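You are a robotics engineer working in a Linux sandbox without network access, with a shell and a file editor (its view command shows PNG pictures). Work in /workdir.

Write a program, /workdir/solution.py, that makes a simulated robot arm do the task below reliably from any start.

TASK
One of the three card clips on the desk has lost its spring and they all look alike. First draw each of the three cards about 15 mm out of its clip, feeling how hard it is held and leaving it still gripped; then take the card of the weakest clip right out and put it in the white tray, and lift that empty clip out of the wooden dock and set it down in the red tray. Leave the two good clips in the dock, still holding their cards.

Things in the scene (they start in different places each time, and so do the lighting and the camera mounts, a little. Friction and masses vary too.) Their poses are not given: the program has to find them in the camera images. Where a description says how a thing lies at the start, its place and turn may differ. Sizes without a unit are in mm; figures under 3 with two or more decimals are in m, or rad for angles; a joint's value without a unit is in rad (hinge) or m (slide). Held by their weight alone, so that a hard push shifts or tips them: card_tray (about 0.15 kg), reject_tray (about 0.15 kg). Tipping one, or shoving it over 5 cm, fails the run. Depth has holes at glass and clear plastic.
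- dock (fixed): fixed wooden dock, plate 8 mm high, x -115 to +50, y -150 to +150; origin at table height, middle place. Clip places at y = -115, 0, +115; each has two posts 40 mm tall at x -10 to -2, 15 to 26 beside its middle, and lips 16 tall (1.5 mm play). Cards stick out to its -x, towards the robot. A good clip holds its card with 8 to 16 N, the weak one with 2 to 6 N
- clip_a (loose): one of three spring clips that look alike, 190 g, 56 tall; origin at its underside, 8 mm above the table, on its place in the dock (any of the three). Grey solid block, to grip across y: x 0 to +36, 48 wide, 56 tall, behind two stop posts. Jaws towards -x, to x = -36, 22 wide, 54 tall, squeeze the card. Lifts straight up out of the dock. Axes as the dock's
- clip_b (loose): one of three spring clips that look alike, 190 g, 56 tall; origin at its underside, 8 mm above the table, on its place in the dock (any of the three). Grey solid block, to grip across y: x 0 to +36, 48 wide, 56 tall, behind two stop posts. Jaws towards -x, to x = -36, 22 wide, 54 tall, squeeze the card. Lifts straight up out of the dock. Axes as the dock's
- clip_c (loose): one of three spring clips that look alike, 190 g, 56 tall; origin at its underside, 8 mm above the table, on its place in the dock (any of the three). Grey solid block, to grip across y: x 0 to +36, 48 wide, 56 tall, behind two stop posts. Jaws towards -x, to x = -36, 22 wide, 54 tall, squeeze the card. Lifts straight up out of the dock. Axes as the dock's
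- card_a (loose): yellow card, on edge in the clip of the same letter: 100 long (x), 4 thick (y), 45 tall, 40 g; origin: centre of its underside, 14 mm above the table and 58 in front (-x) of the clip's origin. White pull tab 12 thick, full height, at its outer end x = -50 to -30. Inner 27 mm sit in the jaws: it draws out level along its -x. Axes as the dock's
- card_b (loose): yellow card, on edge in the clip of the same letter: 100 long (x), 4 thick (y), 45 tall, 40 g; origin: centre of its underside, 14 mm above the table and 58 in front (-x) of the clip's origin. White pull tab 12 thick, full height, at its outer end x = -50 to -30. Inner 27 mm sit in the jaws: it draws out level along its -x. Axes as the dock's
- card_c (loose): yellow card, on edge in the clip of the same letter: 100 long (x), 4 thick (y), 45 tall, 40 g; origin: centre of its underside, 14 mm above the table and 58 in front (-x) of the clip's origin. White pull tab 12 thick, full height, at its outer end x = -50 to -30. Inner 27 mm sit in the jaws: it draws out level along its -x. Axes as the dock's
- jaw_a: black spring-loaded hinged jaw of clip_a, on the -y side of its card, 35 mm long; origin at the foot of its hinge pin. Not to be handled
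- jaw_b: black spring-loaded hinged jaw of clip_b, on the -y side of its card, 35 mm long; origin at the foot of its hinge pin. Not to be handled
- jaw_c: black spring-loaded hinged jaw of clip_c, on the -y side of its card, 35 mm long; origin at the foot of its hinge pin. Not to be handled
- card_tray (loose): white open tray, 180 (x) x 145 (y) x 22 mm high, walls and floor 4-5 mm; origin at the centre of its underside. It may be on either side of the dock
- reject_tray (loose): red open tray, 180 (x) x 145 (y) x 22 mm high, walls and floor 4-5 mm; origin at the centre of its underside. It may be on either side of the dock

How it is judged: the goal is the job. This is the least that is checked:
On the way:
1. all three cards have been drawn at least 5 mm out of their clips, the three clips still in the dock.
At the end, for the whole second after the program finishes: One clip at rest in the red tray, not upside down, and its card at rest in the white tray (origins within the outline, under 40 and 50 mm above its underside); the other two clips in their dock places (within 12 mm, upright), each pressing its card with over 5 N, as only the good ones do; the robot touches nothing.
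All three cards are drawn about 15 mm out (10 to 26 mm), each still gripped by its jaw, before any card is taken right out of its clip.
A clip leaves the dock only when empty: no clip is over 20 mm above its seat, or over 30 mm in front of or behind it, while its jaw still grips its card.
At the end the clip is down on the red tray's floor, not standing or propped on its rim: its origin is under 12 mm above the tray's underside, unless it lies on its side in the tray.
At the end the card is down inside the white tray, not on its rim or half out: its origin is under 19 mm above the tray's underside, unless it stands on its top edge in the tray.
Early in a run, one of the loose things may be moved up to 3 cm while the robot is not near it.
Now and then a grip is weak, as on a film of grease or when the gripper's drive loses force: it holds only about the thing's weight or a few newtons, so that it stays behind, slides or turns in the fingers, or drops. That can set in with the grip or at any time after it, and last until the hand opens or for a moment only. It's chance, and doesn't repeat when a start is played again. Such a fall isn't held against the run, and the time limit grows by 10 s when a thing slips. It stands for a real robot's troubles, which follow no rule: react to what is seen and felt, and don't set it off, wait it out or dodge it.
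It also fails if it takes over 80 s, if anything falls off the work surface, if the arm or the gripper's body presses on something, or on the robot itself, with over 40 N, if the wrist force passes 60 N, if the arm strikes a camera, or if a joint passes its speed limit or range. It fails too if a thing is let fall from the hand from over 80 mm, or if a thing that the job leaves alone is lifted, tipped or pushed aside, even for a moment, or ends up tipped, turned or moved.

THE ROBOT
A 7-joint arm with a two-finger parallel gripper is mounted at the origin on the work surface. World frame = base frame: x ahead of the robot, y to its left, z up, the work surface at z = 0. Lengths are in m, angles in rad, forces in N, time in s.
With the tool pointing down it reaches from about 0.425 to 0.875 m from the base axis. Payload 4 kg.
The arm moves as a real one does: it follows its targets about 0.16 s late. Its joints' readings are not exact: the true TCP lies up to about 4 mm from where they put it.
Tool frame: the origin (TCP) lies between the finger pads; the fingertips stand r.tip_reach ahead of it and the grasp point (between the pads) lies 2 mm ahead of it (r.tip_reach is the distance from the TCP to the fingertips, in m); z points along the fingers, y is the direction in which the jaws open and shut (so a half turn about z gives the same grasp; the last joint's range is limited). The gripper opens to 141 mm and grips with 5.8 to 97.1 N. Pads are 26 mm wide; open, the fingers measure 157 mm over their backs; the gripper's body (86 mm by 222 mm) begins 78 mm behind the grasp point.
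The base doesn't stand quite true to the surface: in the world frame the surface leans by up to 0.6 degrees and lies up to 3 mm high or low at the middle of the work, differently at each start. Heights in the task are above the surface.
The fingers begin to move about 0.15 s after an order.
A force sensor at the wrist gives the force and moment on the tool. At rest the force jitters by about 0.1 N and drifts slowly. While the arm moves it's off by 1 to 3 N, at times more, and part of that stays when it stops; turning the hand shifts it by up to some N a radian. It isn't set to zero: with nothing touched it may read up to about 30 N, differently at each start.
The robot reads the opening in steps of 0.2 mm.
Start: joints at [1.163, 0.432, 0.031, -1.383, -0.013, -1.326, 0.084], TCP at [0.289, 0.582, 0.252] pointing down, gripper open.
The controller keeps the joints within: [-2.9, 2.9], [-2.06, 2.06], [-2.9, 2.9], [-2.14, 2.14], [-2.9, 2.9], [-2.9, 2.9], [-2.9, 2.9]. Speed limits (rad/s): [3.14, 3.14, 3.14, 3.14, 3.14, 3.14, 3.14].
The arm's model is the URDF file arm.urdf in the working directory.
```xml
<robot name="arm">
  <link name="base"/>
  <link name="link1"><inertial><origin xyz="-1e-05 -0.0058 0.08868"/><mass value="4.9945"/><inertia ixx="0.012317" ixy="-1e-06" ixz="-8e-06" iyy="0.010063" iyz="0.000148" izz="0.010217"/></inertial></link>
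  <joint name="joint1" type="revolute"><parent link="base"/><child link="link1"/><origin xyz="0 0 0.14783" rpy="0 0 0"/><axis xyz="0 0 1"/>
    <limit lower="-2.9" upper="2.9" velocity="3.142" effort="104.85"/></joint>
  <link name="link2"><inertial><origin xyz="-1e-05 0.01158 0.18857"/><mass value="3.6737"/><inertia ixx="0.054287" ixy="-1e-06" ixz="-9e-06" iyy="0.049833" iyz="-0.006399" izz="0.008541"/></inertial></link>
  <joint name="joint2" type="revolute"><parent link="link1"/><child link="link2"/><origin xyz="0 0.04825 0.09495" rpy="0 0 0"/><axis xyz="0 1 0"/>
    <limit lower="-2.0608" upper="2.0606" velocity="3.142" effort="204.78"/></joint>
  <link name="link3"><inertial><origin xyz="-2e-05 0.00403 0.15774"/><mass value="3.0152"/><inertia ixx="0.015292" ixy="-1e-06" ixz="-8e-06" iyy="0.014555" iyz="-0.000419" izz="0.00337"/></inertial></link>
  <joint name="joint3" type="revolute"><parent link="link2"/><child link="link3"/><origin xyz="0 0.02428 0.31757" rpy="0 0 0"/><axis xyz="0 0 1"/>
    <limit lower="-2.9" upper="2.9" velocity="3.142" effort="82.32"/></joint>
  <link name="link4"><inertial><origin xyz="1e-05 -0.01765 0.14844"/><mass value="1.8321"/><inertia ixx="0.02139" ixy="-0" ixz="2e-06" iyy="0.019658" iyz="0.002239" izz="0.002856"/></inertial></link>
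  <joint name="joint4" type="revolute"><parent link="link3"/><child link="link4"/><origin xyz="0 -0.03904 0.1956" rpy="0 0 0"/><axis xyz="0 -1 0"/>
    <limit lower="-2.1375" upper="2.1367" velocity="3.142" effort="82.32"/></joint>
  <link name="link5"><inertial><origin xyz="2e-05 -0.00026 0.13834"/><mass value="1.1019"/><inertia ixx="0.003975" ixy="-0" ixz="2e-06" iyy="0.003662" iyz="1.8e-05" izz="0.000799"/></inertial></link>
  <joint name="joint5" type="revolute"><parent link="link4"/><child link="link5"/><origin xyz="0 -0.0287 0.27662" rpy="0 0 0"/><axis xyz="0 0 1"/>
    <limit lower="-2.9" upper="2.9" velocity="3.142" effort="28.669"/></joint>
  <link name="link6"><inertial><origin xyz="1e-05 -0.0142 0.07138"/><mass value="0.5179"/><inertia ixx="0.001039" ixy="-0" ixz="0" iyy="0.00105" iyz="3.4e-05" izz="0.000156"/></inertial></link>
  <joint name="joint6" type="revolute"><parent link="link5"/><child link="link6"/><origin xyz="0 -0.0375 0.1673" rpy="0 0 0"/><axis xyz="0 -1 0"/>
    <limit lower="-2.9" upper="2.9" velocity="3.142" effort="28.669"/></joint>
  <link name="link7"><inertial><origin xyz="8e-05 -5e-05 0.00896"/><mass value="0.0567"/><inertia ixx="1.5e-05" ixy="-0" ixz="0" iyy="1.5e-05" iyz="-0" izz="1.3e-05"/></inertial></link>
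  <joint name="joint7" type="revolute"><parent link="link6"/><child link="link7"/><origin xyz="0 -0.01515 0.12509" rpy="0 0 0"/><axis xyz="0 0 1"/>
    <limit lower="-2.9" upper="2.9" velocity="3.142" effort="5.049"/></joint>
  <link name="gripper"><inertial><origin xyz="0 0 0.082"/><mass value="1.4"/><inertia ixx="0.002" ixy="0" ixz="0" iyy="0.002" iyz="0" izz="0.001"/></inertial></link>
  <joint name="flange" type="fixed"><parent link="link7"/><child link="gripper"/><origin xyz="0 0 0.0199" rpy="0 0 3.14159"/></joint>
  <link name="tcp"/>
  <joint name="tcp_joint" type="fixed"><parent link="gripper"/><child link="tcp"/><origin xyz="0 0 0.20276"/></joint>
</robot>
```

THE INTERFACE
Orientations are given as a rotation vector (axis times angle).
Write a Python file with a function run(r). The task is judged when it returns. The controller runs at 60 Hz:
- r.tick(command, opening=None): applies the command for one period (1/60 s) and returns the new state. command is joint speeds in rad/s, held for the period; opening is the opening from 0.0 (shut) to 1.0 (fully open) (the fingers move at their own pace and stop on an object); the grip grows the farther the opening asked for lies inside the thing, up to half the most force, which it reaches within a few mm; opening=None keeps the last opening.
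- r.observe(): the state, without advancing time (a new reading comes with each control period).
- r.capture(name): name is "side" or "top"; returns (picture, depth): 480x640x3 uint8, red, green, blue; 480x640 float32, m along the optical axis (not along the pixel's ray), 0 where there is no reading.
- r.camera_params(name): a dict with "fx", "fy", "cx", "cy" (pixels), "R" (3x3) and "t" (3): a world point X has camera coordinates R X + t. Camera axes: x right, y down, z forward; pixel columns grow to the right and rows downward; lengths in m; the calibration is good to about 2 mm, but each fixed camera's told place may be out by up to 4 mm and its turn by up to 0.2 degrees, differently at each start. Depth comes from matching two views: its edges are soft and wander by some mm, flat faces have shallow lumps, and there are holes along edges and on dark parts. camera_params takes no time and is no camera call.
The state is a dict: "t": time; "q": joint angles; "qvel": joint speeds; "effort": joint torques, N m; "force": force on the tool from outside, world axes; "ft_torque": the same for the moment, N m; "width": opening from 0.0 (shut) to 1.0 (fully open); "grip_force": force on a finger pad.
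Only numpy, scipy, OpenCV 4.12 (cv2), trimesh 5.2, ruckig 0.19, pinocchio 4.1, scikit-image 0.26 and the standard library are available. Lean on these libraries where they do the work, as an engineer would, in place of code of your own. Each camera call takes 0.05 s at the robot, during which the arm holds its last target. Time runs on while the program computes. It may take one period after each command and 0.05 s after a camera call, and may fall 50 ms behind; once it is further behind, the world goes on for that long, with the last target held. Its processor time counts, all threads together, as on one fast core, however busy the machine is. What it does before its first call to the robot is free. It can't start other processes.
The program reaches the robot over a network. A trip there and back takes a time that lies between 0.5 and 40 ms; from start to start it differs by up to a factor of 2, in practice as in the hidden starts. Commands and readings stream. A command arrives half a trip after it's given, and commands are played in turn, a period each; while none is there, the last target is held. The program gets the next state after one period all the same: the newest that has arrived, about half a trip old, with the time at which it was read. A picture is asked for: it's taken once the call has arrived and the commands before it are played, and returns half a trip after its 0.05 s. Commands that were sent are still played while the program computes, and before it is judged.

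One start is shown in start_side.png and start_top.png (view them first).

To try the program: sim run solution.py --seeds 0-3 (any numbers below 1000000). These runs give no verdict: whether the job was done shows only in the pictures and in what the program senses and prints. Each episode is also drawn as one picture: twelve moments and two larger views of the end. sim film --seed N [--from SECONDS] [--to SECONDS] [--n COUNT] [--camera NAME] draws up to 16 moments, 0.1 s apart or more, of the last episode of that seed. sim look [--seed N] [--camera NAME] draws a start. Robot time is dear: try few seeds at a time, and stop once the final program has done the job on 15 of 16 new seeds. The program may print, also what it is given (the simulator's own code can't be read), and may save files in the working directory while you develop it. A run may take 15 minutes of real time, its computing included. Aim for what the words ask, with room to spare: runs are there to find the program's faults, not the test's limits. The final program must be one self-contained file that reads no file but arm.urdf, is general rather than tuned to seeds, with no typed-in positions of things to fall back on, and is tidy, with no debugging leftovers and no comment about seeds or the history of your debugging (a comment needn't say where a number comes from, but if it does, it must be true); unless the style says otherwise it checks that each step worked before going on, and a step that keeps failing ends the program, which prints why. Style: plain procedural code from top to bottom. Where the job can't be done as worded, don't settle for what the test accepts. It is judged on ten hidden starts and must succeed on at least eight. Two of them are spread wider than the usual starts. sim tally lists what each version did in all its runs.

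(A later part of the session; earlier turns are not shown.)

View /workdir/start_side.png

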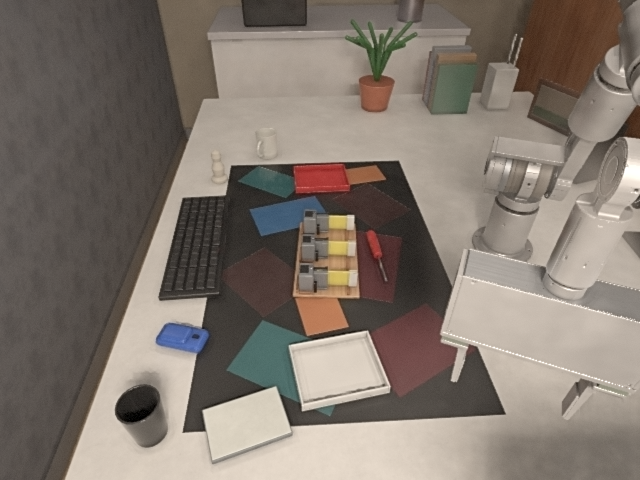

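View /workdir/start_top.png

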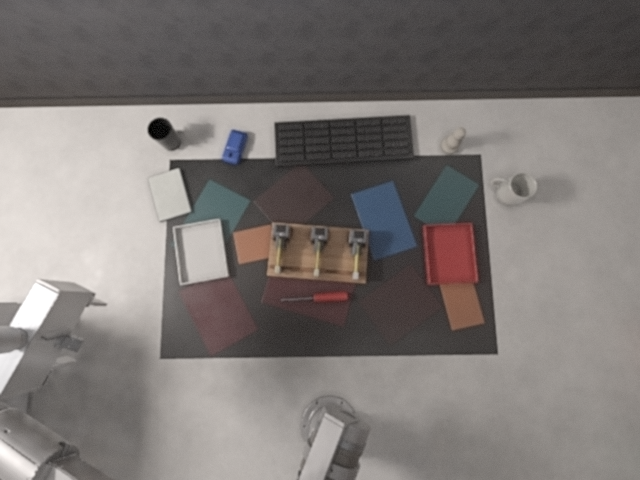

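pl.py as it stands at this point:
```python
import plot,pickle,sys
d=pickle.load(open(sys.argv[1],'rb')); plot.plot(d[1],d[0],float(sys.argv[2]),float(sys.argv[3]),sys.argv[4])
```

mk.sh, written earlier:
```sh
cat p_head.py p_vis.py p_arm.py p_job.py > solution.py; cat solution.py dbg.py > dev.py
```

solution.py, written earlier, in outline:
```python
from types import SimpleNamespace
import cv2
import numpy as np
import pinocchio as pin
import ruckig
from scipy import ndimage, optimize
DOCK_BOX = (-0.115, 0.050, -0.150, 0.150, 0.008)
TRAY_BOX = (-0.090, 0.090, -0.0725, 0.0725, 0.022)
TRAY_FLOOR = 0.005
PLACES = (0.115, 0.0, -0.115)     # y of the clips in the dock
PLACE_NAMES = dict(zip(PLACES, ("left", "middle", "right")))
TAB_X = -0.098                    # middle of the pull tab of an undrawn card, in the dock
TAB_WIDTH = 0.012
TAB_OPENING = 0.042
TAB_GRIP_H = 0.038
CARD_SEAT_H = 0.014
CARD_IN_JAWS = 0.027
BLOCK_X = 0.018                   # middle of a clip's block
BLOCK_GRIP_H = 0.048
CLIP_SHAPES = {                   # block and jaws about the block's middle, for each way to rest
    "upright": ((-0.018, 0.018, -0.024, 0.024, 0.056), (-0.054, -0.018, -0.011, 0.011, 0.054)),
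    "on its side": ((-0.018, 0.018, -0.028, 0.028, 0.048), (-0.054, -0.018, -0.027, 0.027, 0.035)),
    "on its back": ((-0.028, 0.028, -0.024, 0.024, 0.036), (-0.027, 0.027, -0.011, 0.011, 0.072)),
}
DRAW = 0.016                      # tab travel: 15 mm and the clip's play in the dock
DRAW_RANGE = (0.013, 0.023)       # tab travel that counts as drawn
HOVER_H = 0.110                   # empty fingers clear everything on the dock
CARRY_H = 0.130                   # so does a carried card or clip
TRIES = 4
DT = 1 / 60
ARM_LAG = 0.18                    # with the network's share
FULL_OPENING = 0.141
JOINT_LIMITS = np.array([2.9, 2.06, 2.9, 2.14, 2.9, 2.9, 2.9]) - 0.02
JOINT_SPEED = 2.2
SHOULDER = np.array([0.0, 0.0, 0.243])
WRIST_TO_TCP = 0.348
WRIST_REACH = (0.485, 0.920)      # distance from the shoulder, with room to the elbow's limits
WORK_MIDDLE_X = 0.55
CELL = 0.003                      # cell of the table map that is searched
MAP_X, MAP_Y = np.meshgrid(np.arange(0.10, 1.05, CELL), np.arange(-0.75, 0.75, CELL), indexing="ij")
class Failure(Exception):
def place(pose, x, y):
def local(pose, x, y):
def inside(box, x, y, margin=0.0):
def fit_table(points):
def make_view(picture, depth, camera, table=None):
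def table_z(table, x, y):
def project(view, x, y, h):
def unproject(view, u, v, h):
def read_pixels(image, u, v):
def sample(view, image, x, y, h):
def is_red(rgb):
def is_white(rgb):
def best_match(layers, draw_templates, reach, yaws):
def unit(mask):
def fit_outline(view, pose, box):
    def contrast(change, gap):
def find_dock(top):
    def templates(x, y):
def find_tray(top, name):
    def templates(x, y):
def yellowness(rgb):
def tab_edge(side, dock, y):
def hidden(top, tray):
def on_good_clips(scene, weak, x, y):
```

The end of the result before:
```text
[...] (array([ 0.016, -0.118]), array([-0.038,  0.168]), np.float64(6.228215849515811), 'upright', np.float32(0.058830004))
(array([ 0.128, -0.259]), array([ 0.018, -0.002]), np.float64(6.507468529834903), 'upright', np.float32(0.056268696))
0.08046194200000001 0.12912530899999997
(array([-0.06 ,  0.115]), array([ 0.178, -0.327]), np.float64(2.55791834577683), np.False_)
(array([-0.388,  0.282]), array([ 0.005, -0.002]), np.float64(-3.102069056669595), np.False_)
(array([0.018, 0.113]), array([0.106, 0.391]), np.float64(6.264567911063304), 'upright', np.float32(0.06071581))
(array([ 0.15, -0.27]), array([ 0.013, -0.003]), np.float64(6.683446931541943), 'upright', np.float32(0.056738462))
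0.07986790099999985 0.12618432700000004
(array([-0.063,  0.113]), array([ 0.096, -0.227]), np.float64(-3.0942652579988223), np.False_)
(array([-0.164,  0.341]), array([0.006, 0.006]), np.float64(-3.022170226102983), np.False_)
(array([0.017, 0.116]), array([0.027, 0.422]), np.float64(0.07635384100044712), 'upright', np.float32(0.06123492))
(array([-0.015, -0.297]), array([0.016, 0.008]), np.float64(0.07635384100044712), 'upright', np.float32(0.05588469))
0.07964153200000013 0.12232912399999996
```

```bash
cd /workdir; cat > hook.py <<'E'
_H={}
def hook(arm,n):
    if 'deliver' not in n and not _H.get('open'): return
    k='card' if 'clear_card' in n else 'clip'; t=arm.state['t']
    if k not in _H:
        rng=np.random.default_rng(int(abs(_X['scene'].dock[0])*1e3)+len(k)+ord(k[1])); _H[k]=t+rng.uniform(0.1,2.0); print('drop',k,'after',round(_H[k]-t,2))
    if _H[k]<t<_H[k]+.25:
        if not _H.get('open'): _H['open']=width(arm)+.004
        arm.opening=_H['open']
    elif _H.get('open'): _H['open']=0; arm.opening=0.
E
cat >> mk.sh <<'E'
cat dev.py hook.py > drop.py
E
sh mk.sh; sim run dev.py --seeds 3-6; sim run drop.py --seeds 7-10
```

```text
seed 3: stopped at 80.00 s: out of time (80.0 s, 1.57 s of it while the program computed)
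  peaks (forces smoothed over 0.04 s; joint_speed as a share of its limit): {'wrist_N': 26.86, 'joint_speed': 0.38}
  printed:
    left card: the grip didn't hold, drawn 0.0 mm so far
    left card: the grip didn't hold, drawn 0.0 mm so far
    left card: drawn 16.0 mm, pull 6.8 N
    middle card: drawn 16.5 mm, pull 0.8 N
    right card: drawn 16.0 mm, pull 6.7 N
    the middle clip is the weak one
    the card lies loose: picking it up
    the card lies loose: picking it up
    the card lies loose: picking it up
    the card is in the white tray
    data/r_1799218085721.pkl
seed 4: ran (62.25 s, 1.37 s of it while the program computed)
  peaks (forces smoothed over 0.04 s; joint_speed as a share of its limit): {'wrist_N': 8.12, 'joint_speed': 0.41}
  printed:
    left card: drawn 17.0 mm, pull 0.8 N
    middle card: the grip didn't hold, drawn 0.0 mm so far
    middle card: drawn 16.0 mm, pull 5.9 N
    right card: drawn 16.0 mm, pull 5.2 N
    the left clip is the weak one
    the card is in the white tray
    lost hold on the way to the red tray
    the clip stayed in the dock
    the clip is in the red tray, upright
    done
    data/r_1799218068638.pkl
seed 5: ran (51.58 s, 1.12 s of it while the program computed)
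  peaks (forces smoothed over 0.04 s; joint_speed as a share of its limit): {'wrist_N': 10.38, 'joint_speed': 0.42}
  printed:
    left card: drawn 16.0 mm, pull 7.8 N
    middle card: drawn 15.5 mm, pull 6.4 N
    right card: drawn 16.0 mm, pull 0.8 N
    the right clip is the weak one
    the card is in the white tray
    the clip is in the red tray, on its side
    done
    data/r_1799218048452.pkl
seed 6: ran (50.37 s, 1.14 s of it while the program computed)
  peaks (forces smoothed over 0.04 s; joint_speed as a share of its limit): {'wrist_N': 11.27, 'joint_speed': 0.44}
  printed:
    right card: drawn 15.5 mm, pull 5.5 N
    middle card: drawn 16.5 mm, pull 5.1 N
    left card: drawn 16.0 mm, pull 0.8 N
    the left clip is the weak one
    the card is in the white tray
    the clip is in the red tray, upright
    done
    data/r_1799218046422.pkl
seed 3 drawn, picture: /workdir/pics/film_18_3.png
seed 4 drawn, picture: /workdir/pics/film_18_4.png
seed 5 drawn, picture: /workdir/pics/film_18_5.png
seed 6 drawn, picture: /workdir/pics/film_18_6.png
4 run
seed 7: ran (72.66 s, 1.7 s of it while the program computed)
  peaks (forces smoothed over 0.04 s; joint_speed as a share of its limit): {'wrist_N': 13.07, 'joint_speed': 0.4}
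  printed:
    left card: drawn 17.5 mm, pull 5.5 N
    middle card: drawn 16.0 mm, pull 0.7 N
    right card: drawn 16.5 mm, pull 5.1 N
    the middle clip is the weak one
    drop card after 0.34
    lost hold on the way to the white tray
    the card lies loose: picking it up
    the card is in the white tray
    drop clip after 1.35
    lost hold on the way to the red tray
    the clip lies loose, upright: picking it up
    the clip is in the red tray, upright
    done
    data/r_1799218163528.pkl
seed 8: ran (77.53 s, 1.7 s of it while the program computed)
  peaks (forces smoothed over 0.04 s; joint_speed as a share of its limit): {'wrist_N': 7.84, 'joint_speed': 0.36}
  printed:
    left card: drawn 16.0 mm, pull 0.7 N
    middle card: drawn 16.0 mm, pull 6.2 N
    right card: drawn 16.5 mm, pull 6.3 N
    the left clip is the weak one
    the grip on the card didn't hold
    drop card after 1.4
    lost hold on the way to the white tray
    the card lies loose: picking it up
    the card is in the white tray
    drop clip after 0.13
    lost hold on the way to the red tray
    the clip stayed in the dock
    the clip is in the red tray, on its side
    done
    data/r_1799218174630.pkl
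seed 9: ran (74.85 s, 1.92 s of it while the program computed)
  peaks (forces smoothed over 0.04 s; joint_speed as a share of its limit): {'wrist_N': 22.5, 'joint_speed': 0.56}
  printed:
    left card: drawn 15.5 mm, pull 6.9 N
    middle card: drawn 16.0 mm, pull 1.1 N
    right card: drawn 16.5 mm, pull 6.8 N
    the middle clip is the weak one
    drop card after 0.61
    lost hold on the way to the white tray
    the card lies loose: picking it up
    the card is in the white tray
    drop clip after 0.34
    lost hold on the way to the red tray
    the clip lies loose, on its back: picking it up
    the clip is in the red tray, on its side
    done
    data/r_1799218170775.pkl
seed 10: ran (71.06 s, 1.75 s of it while the program computed)
  peaks (forces smoothed over 0.04 s; joint_speed as a share of its limit): {'wrist_N': 11.55, 'joint_speed': 0.41}
  printed:
    right card: drawn 15.5 mm, pull 6.3 N
    middle card: the grip didn't hold, drawn 1.5 mm so far
    middle card: drawn 15.5 mm, pull 5.9 N
    left card: drawn 14.5 mm, pull 1.2 N
    the left clip is the weak one
    drop card after 0.34
    lost hold on the way to the white tray
    the card lies loose: picking it up
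    the card lies loose: picking it up
    the card lies loose: picking it up
    the card lies loose: picking it up
    stopped: couldn't get the card into the white tray
    data/r_1799218167306.pkl
seed 7 drawn, picture: /workdir/pics/film_22_7.png
seed 8 drawn, picture: /workdir/pics/film_22_8.png
seed 9 drawn, picture: /workdir/pics/film_22_9.png
seed 10 drawn, picture: /workdir/pics/film_22_10.png
4 run
```

```bash
cd /workdir; cat > tv.py <<'E'
from solution import *; import pickle,sys
rows=[]
for f in sys.argv[1:]:
    dock,L,V,sc=pickle.load(open(f,'rb')); row=[]
    for n,t,v in V:
        if n=='top' and t>20:
            im=v.rgb[165:315,150:510,::-1].copy(); cv2.putText(im,'%.1f'%t,(0,12),0,.45,(0,255,255)); row.append(im)
    row+=[row[0]*0]*(-len(row)%4); rows+=[np.hstack(row[i:i+4]) for i in range(0,len(row),4)]
cv2.imwrite('z.png',cv2.resize(np.vstack(rows),None,fx=1.38,fy=1.38,interpolation=cv2.INTER_CUBIC))
E
python tv.py data/r_1799218085721.pkl data/r_1799218167306.pkl data/r_1799218170775.pkl; python pl.py data/r_1799218085721.pkl 36 80 pl0.png; python pl.py data/r_1799218085721.pkl 0 20 pl1.png
```

View /workdir/z.png

View /workdir/pl0.png

View /workdir/pl1.png

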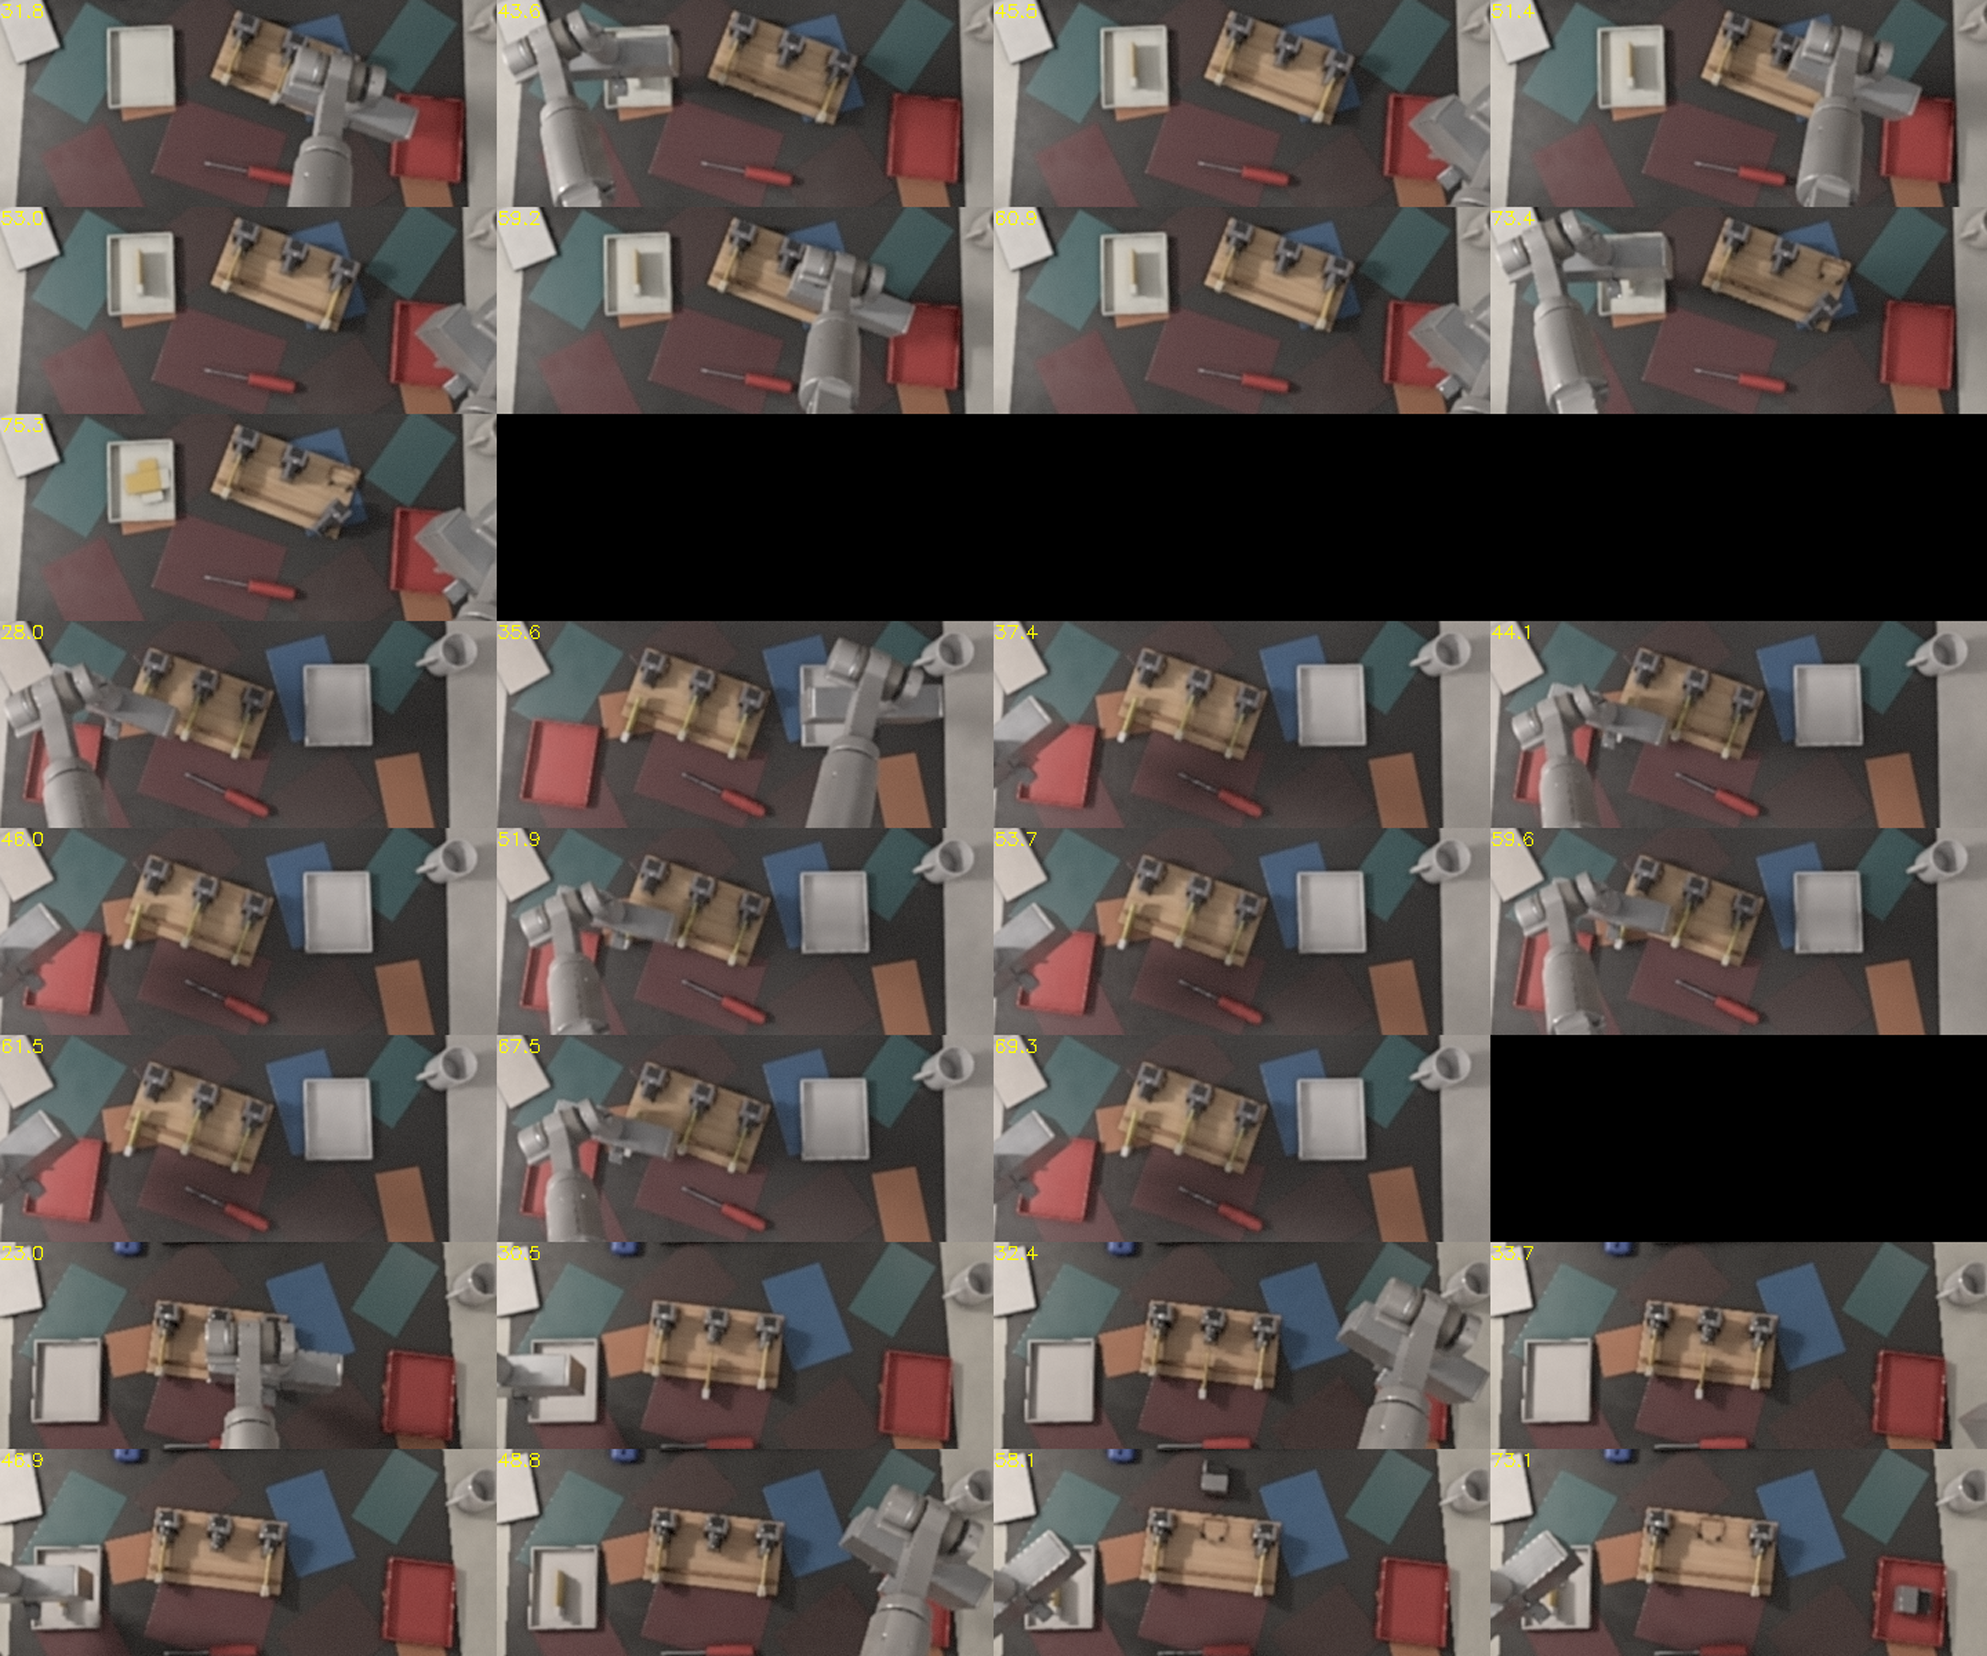

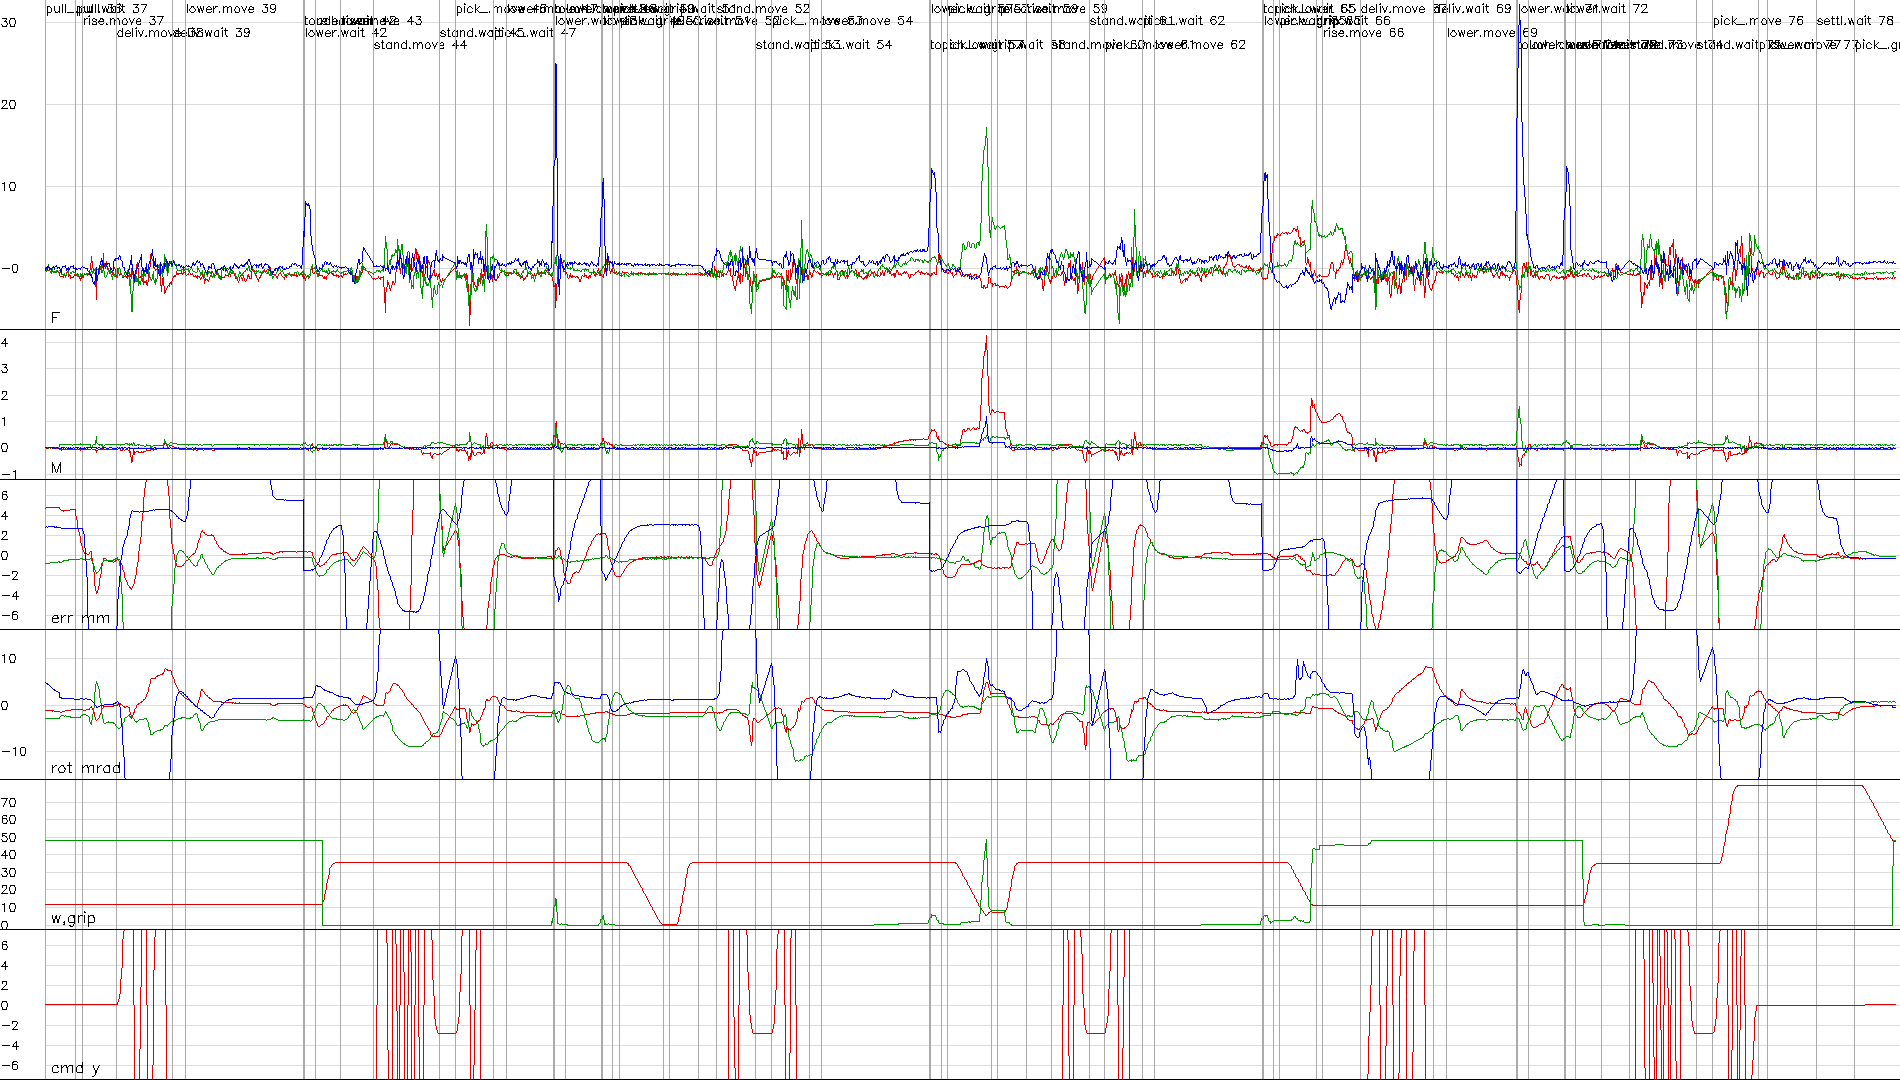

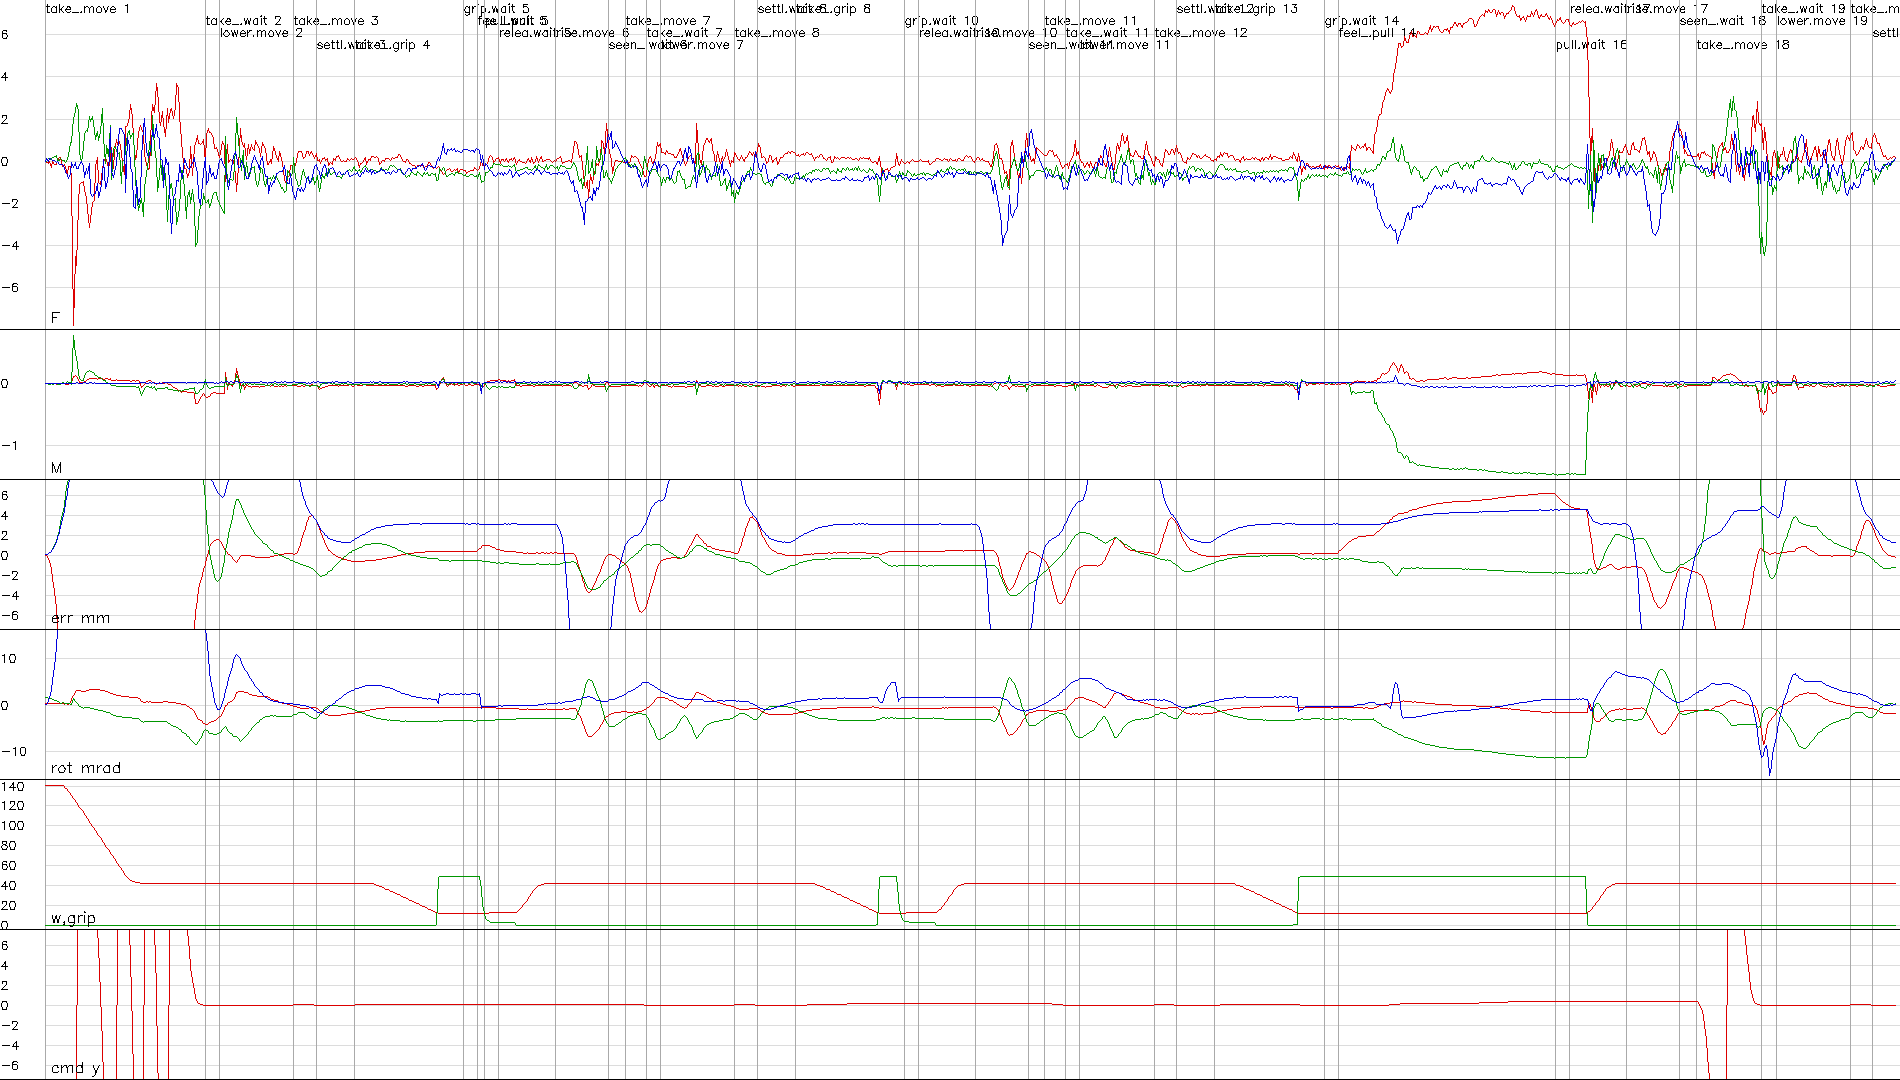

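```bash
cd /workdir; python pl.py data/r_1799218167306.pkl 37 60 pl0.png; cat > t6.py <<'E'
from solution import *; import pickle
out=[]
for f,w in (('data/r_1799218048452.pkl',-.115),('data/r_1799218174630.pkl',.115),('data/r_1799218170775.pkl',0),('data/r_1799218163528.pkl',0)):
    dock,L,V,sc=pickle.load(open(f,'rb'))
    for v in [v for n,t,v in V if n=='top'][-2:]:
        v.rgb=v.rgb.astype(np.float32); c=find_clip(v,sc,w); print(c)
        if c is None: continue
        x,y=np.mgrid[.07:-.08:-.0007,.08:-.08:-.0007]; X=place(c.pose,x,y)
        out.append(np.vstack([sample(v,v.rgb,*X,.05).astype(np.uint8)[...,::-1],cv2.applyColorMap(np.clip(sample(v,v.height,*X,.05)/.08*255,0,255).astype(np.uint8),cv2.COLORMAP_TURBO)]))
cv2.imwrite('z.png',np.hstack(out))
dock,L,V,sc=pickle.load(open('data/r_1799218167306.pkl','rb'))
for n,t,v in V:
    if n=='top' and t>37:
        v.rgb=v.rgb.astype(np.float32); c=find_card(v,sc,.115); print(t,c and (local(sc.dock_top,*c.pose[:2]),c.pose[2]-dock[2],c.flat))
E
python t6.py; sim film --seed 10 --from 40 --to 44 --n 6
```

View /workdir/z.png

View /workdir/pl0.png

```text
namespace(pose=array([0.643     , 0.024     , 0.13962634]), rest='upright', top=np.float32(0.05943326))
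namespace(pose=array([ 0.556, -0.342,  0.   ]), rest='on its side', top=np.float32(0.057332598))
namespace(pose=array([0.586     , 0.171     , 6.14355897]), rest='upright', top=np.float32(0.06135386))
namespace(pose=array([ 0.517     , -0.405     ,  6.14355897]), rest='on its side', top=np.float32(0.057663925))
namespace(pose=array([0.694     , 0.024     , 1.53588974]), rest='on its back', top=np.float32(0.046074666))
namespace(pose=array([ 0.421    , -0.39     ,  1.3962634]), rest='on its side', top=np.float32(0.047835782))
namespace(pose=array([ 0.544     , -0.309     ,  5.86430629]), rest='upright', top=np.float32(0.05244636))
namespace(pose=array([ 0.466     , -0.381     ,  5.86430629]), rest='upright', top=np.float32(0.05630486))
37.4167 ((np.float64(-0.10144958383202703), np.float64(0.11784330093357086)), np.float64(3.189491009159446), np.False_)
44.15 None
45.9917 ((np.float64(-0.10173281359996397), np.float64(0.12029358242726101)), np.float64(3.240013736591852), np.False_)
51.8583 None
53.6833 ((np.float64(-0.10146303264393194), np.float64(0.12034683287729166)), np.float64(3.238920078755928), np.False_)
59.6333 ((np.float64(-0.13261437933220954), np.float64(0.11575346927437764)), np.float64(3.3274697934178943), np.False_)
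61.45 ((np.float64(-0.1018168080764092), np.float64(0.11960357032471426)), np.float64(3.223500111729033), np.False_)
67.525 None
69.35 ((np.float64(-0.09945120127476384), np.float64(0.11558376763791131)), np.float64(3.270648344503204), np.False_)
picture: /workdir/pics/part_0_10.png
```

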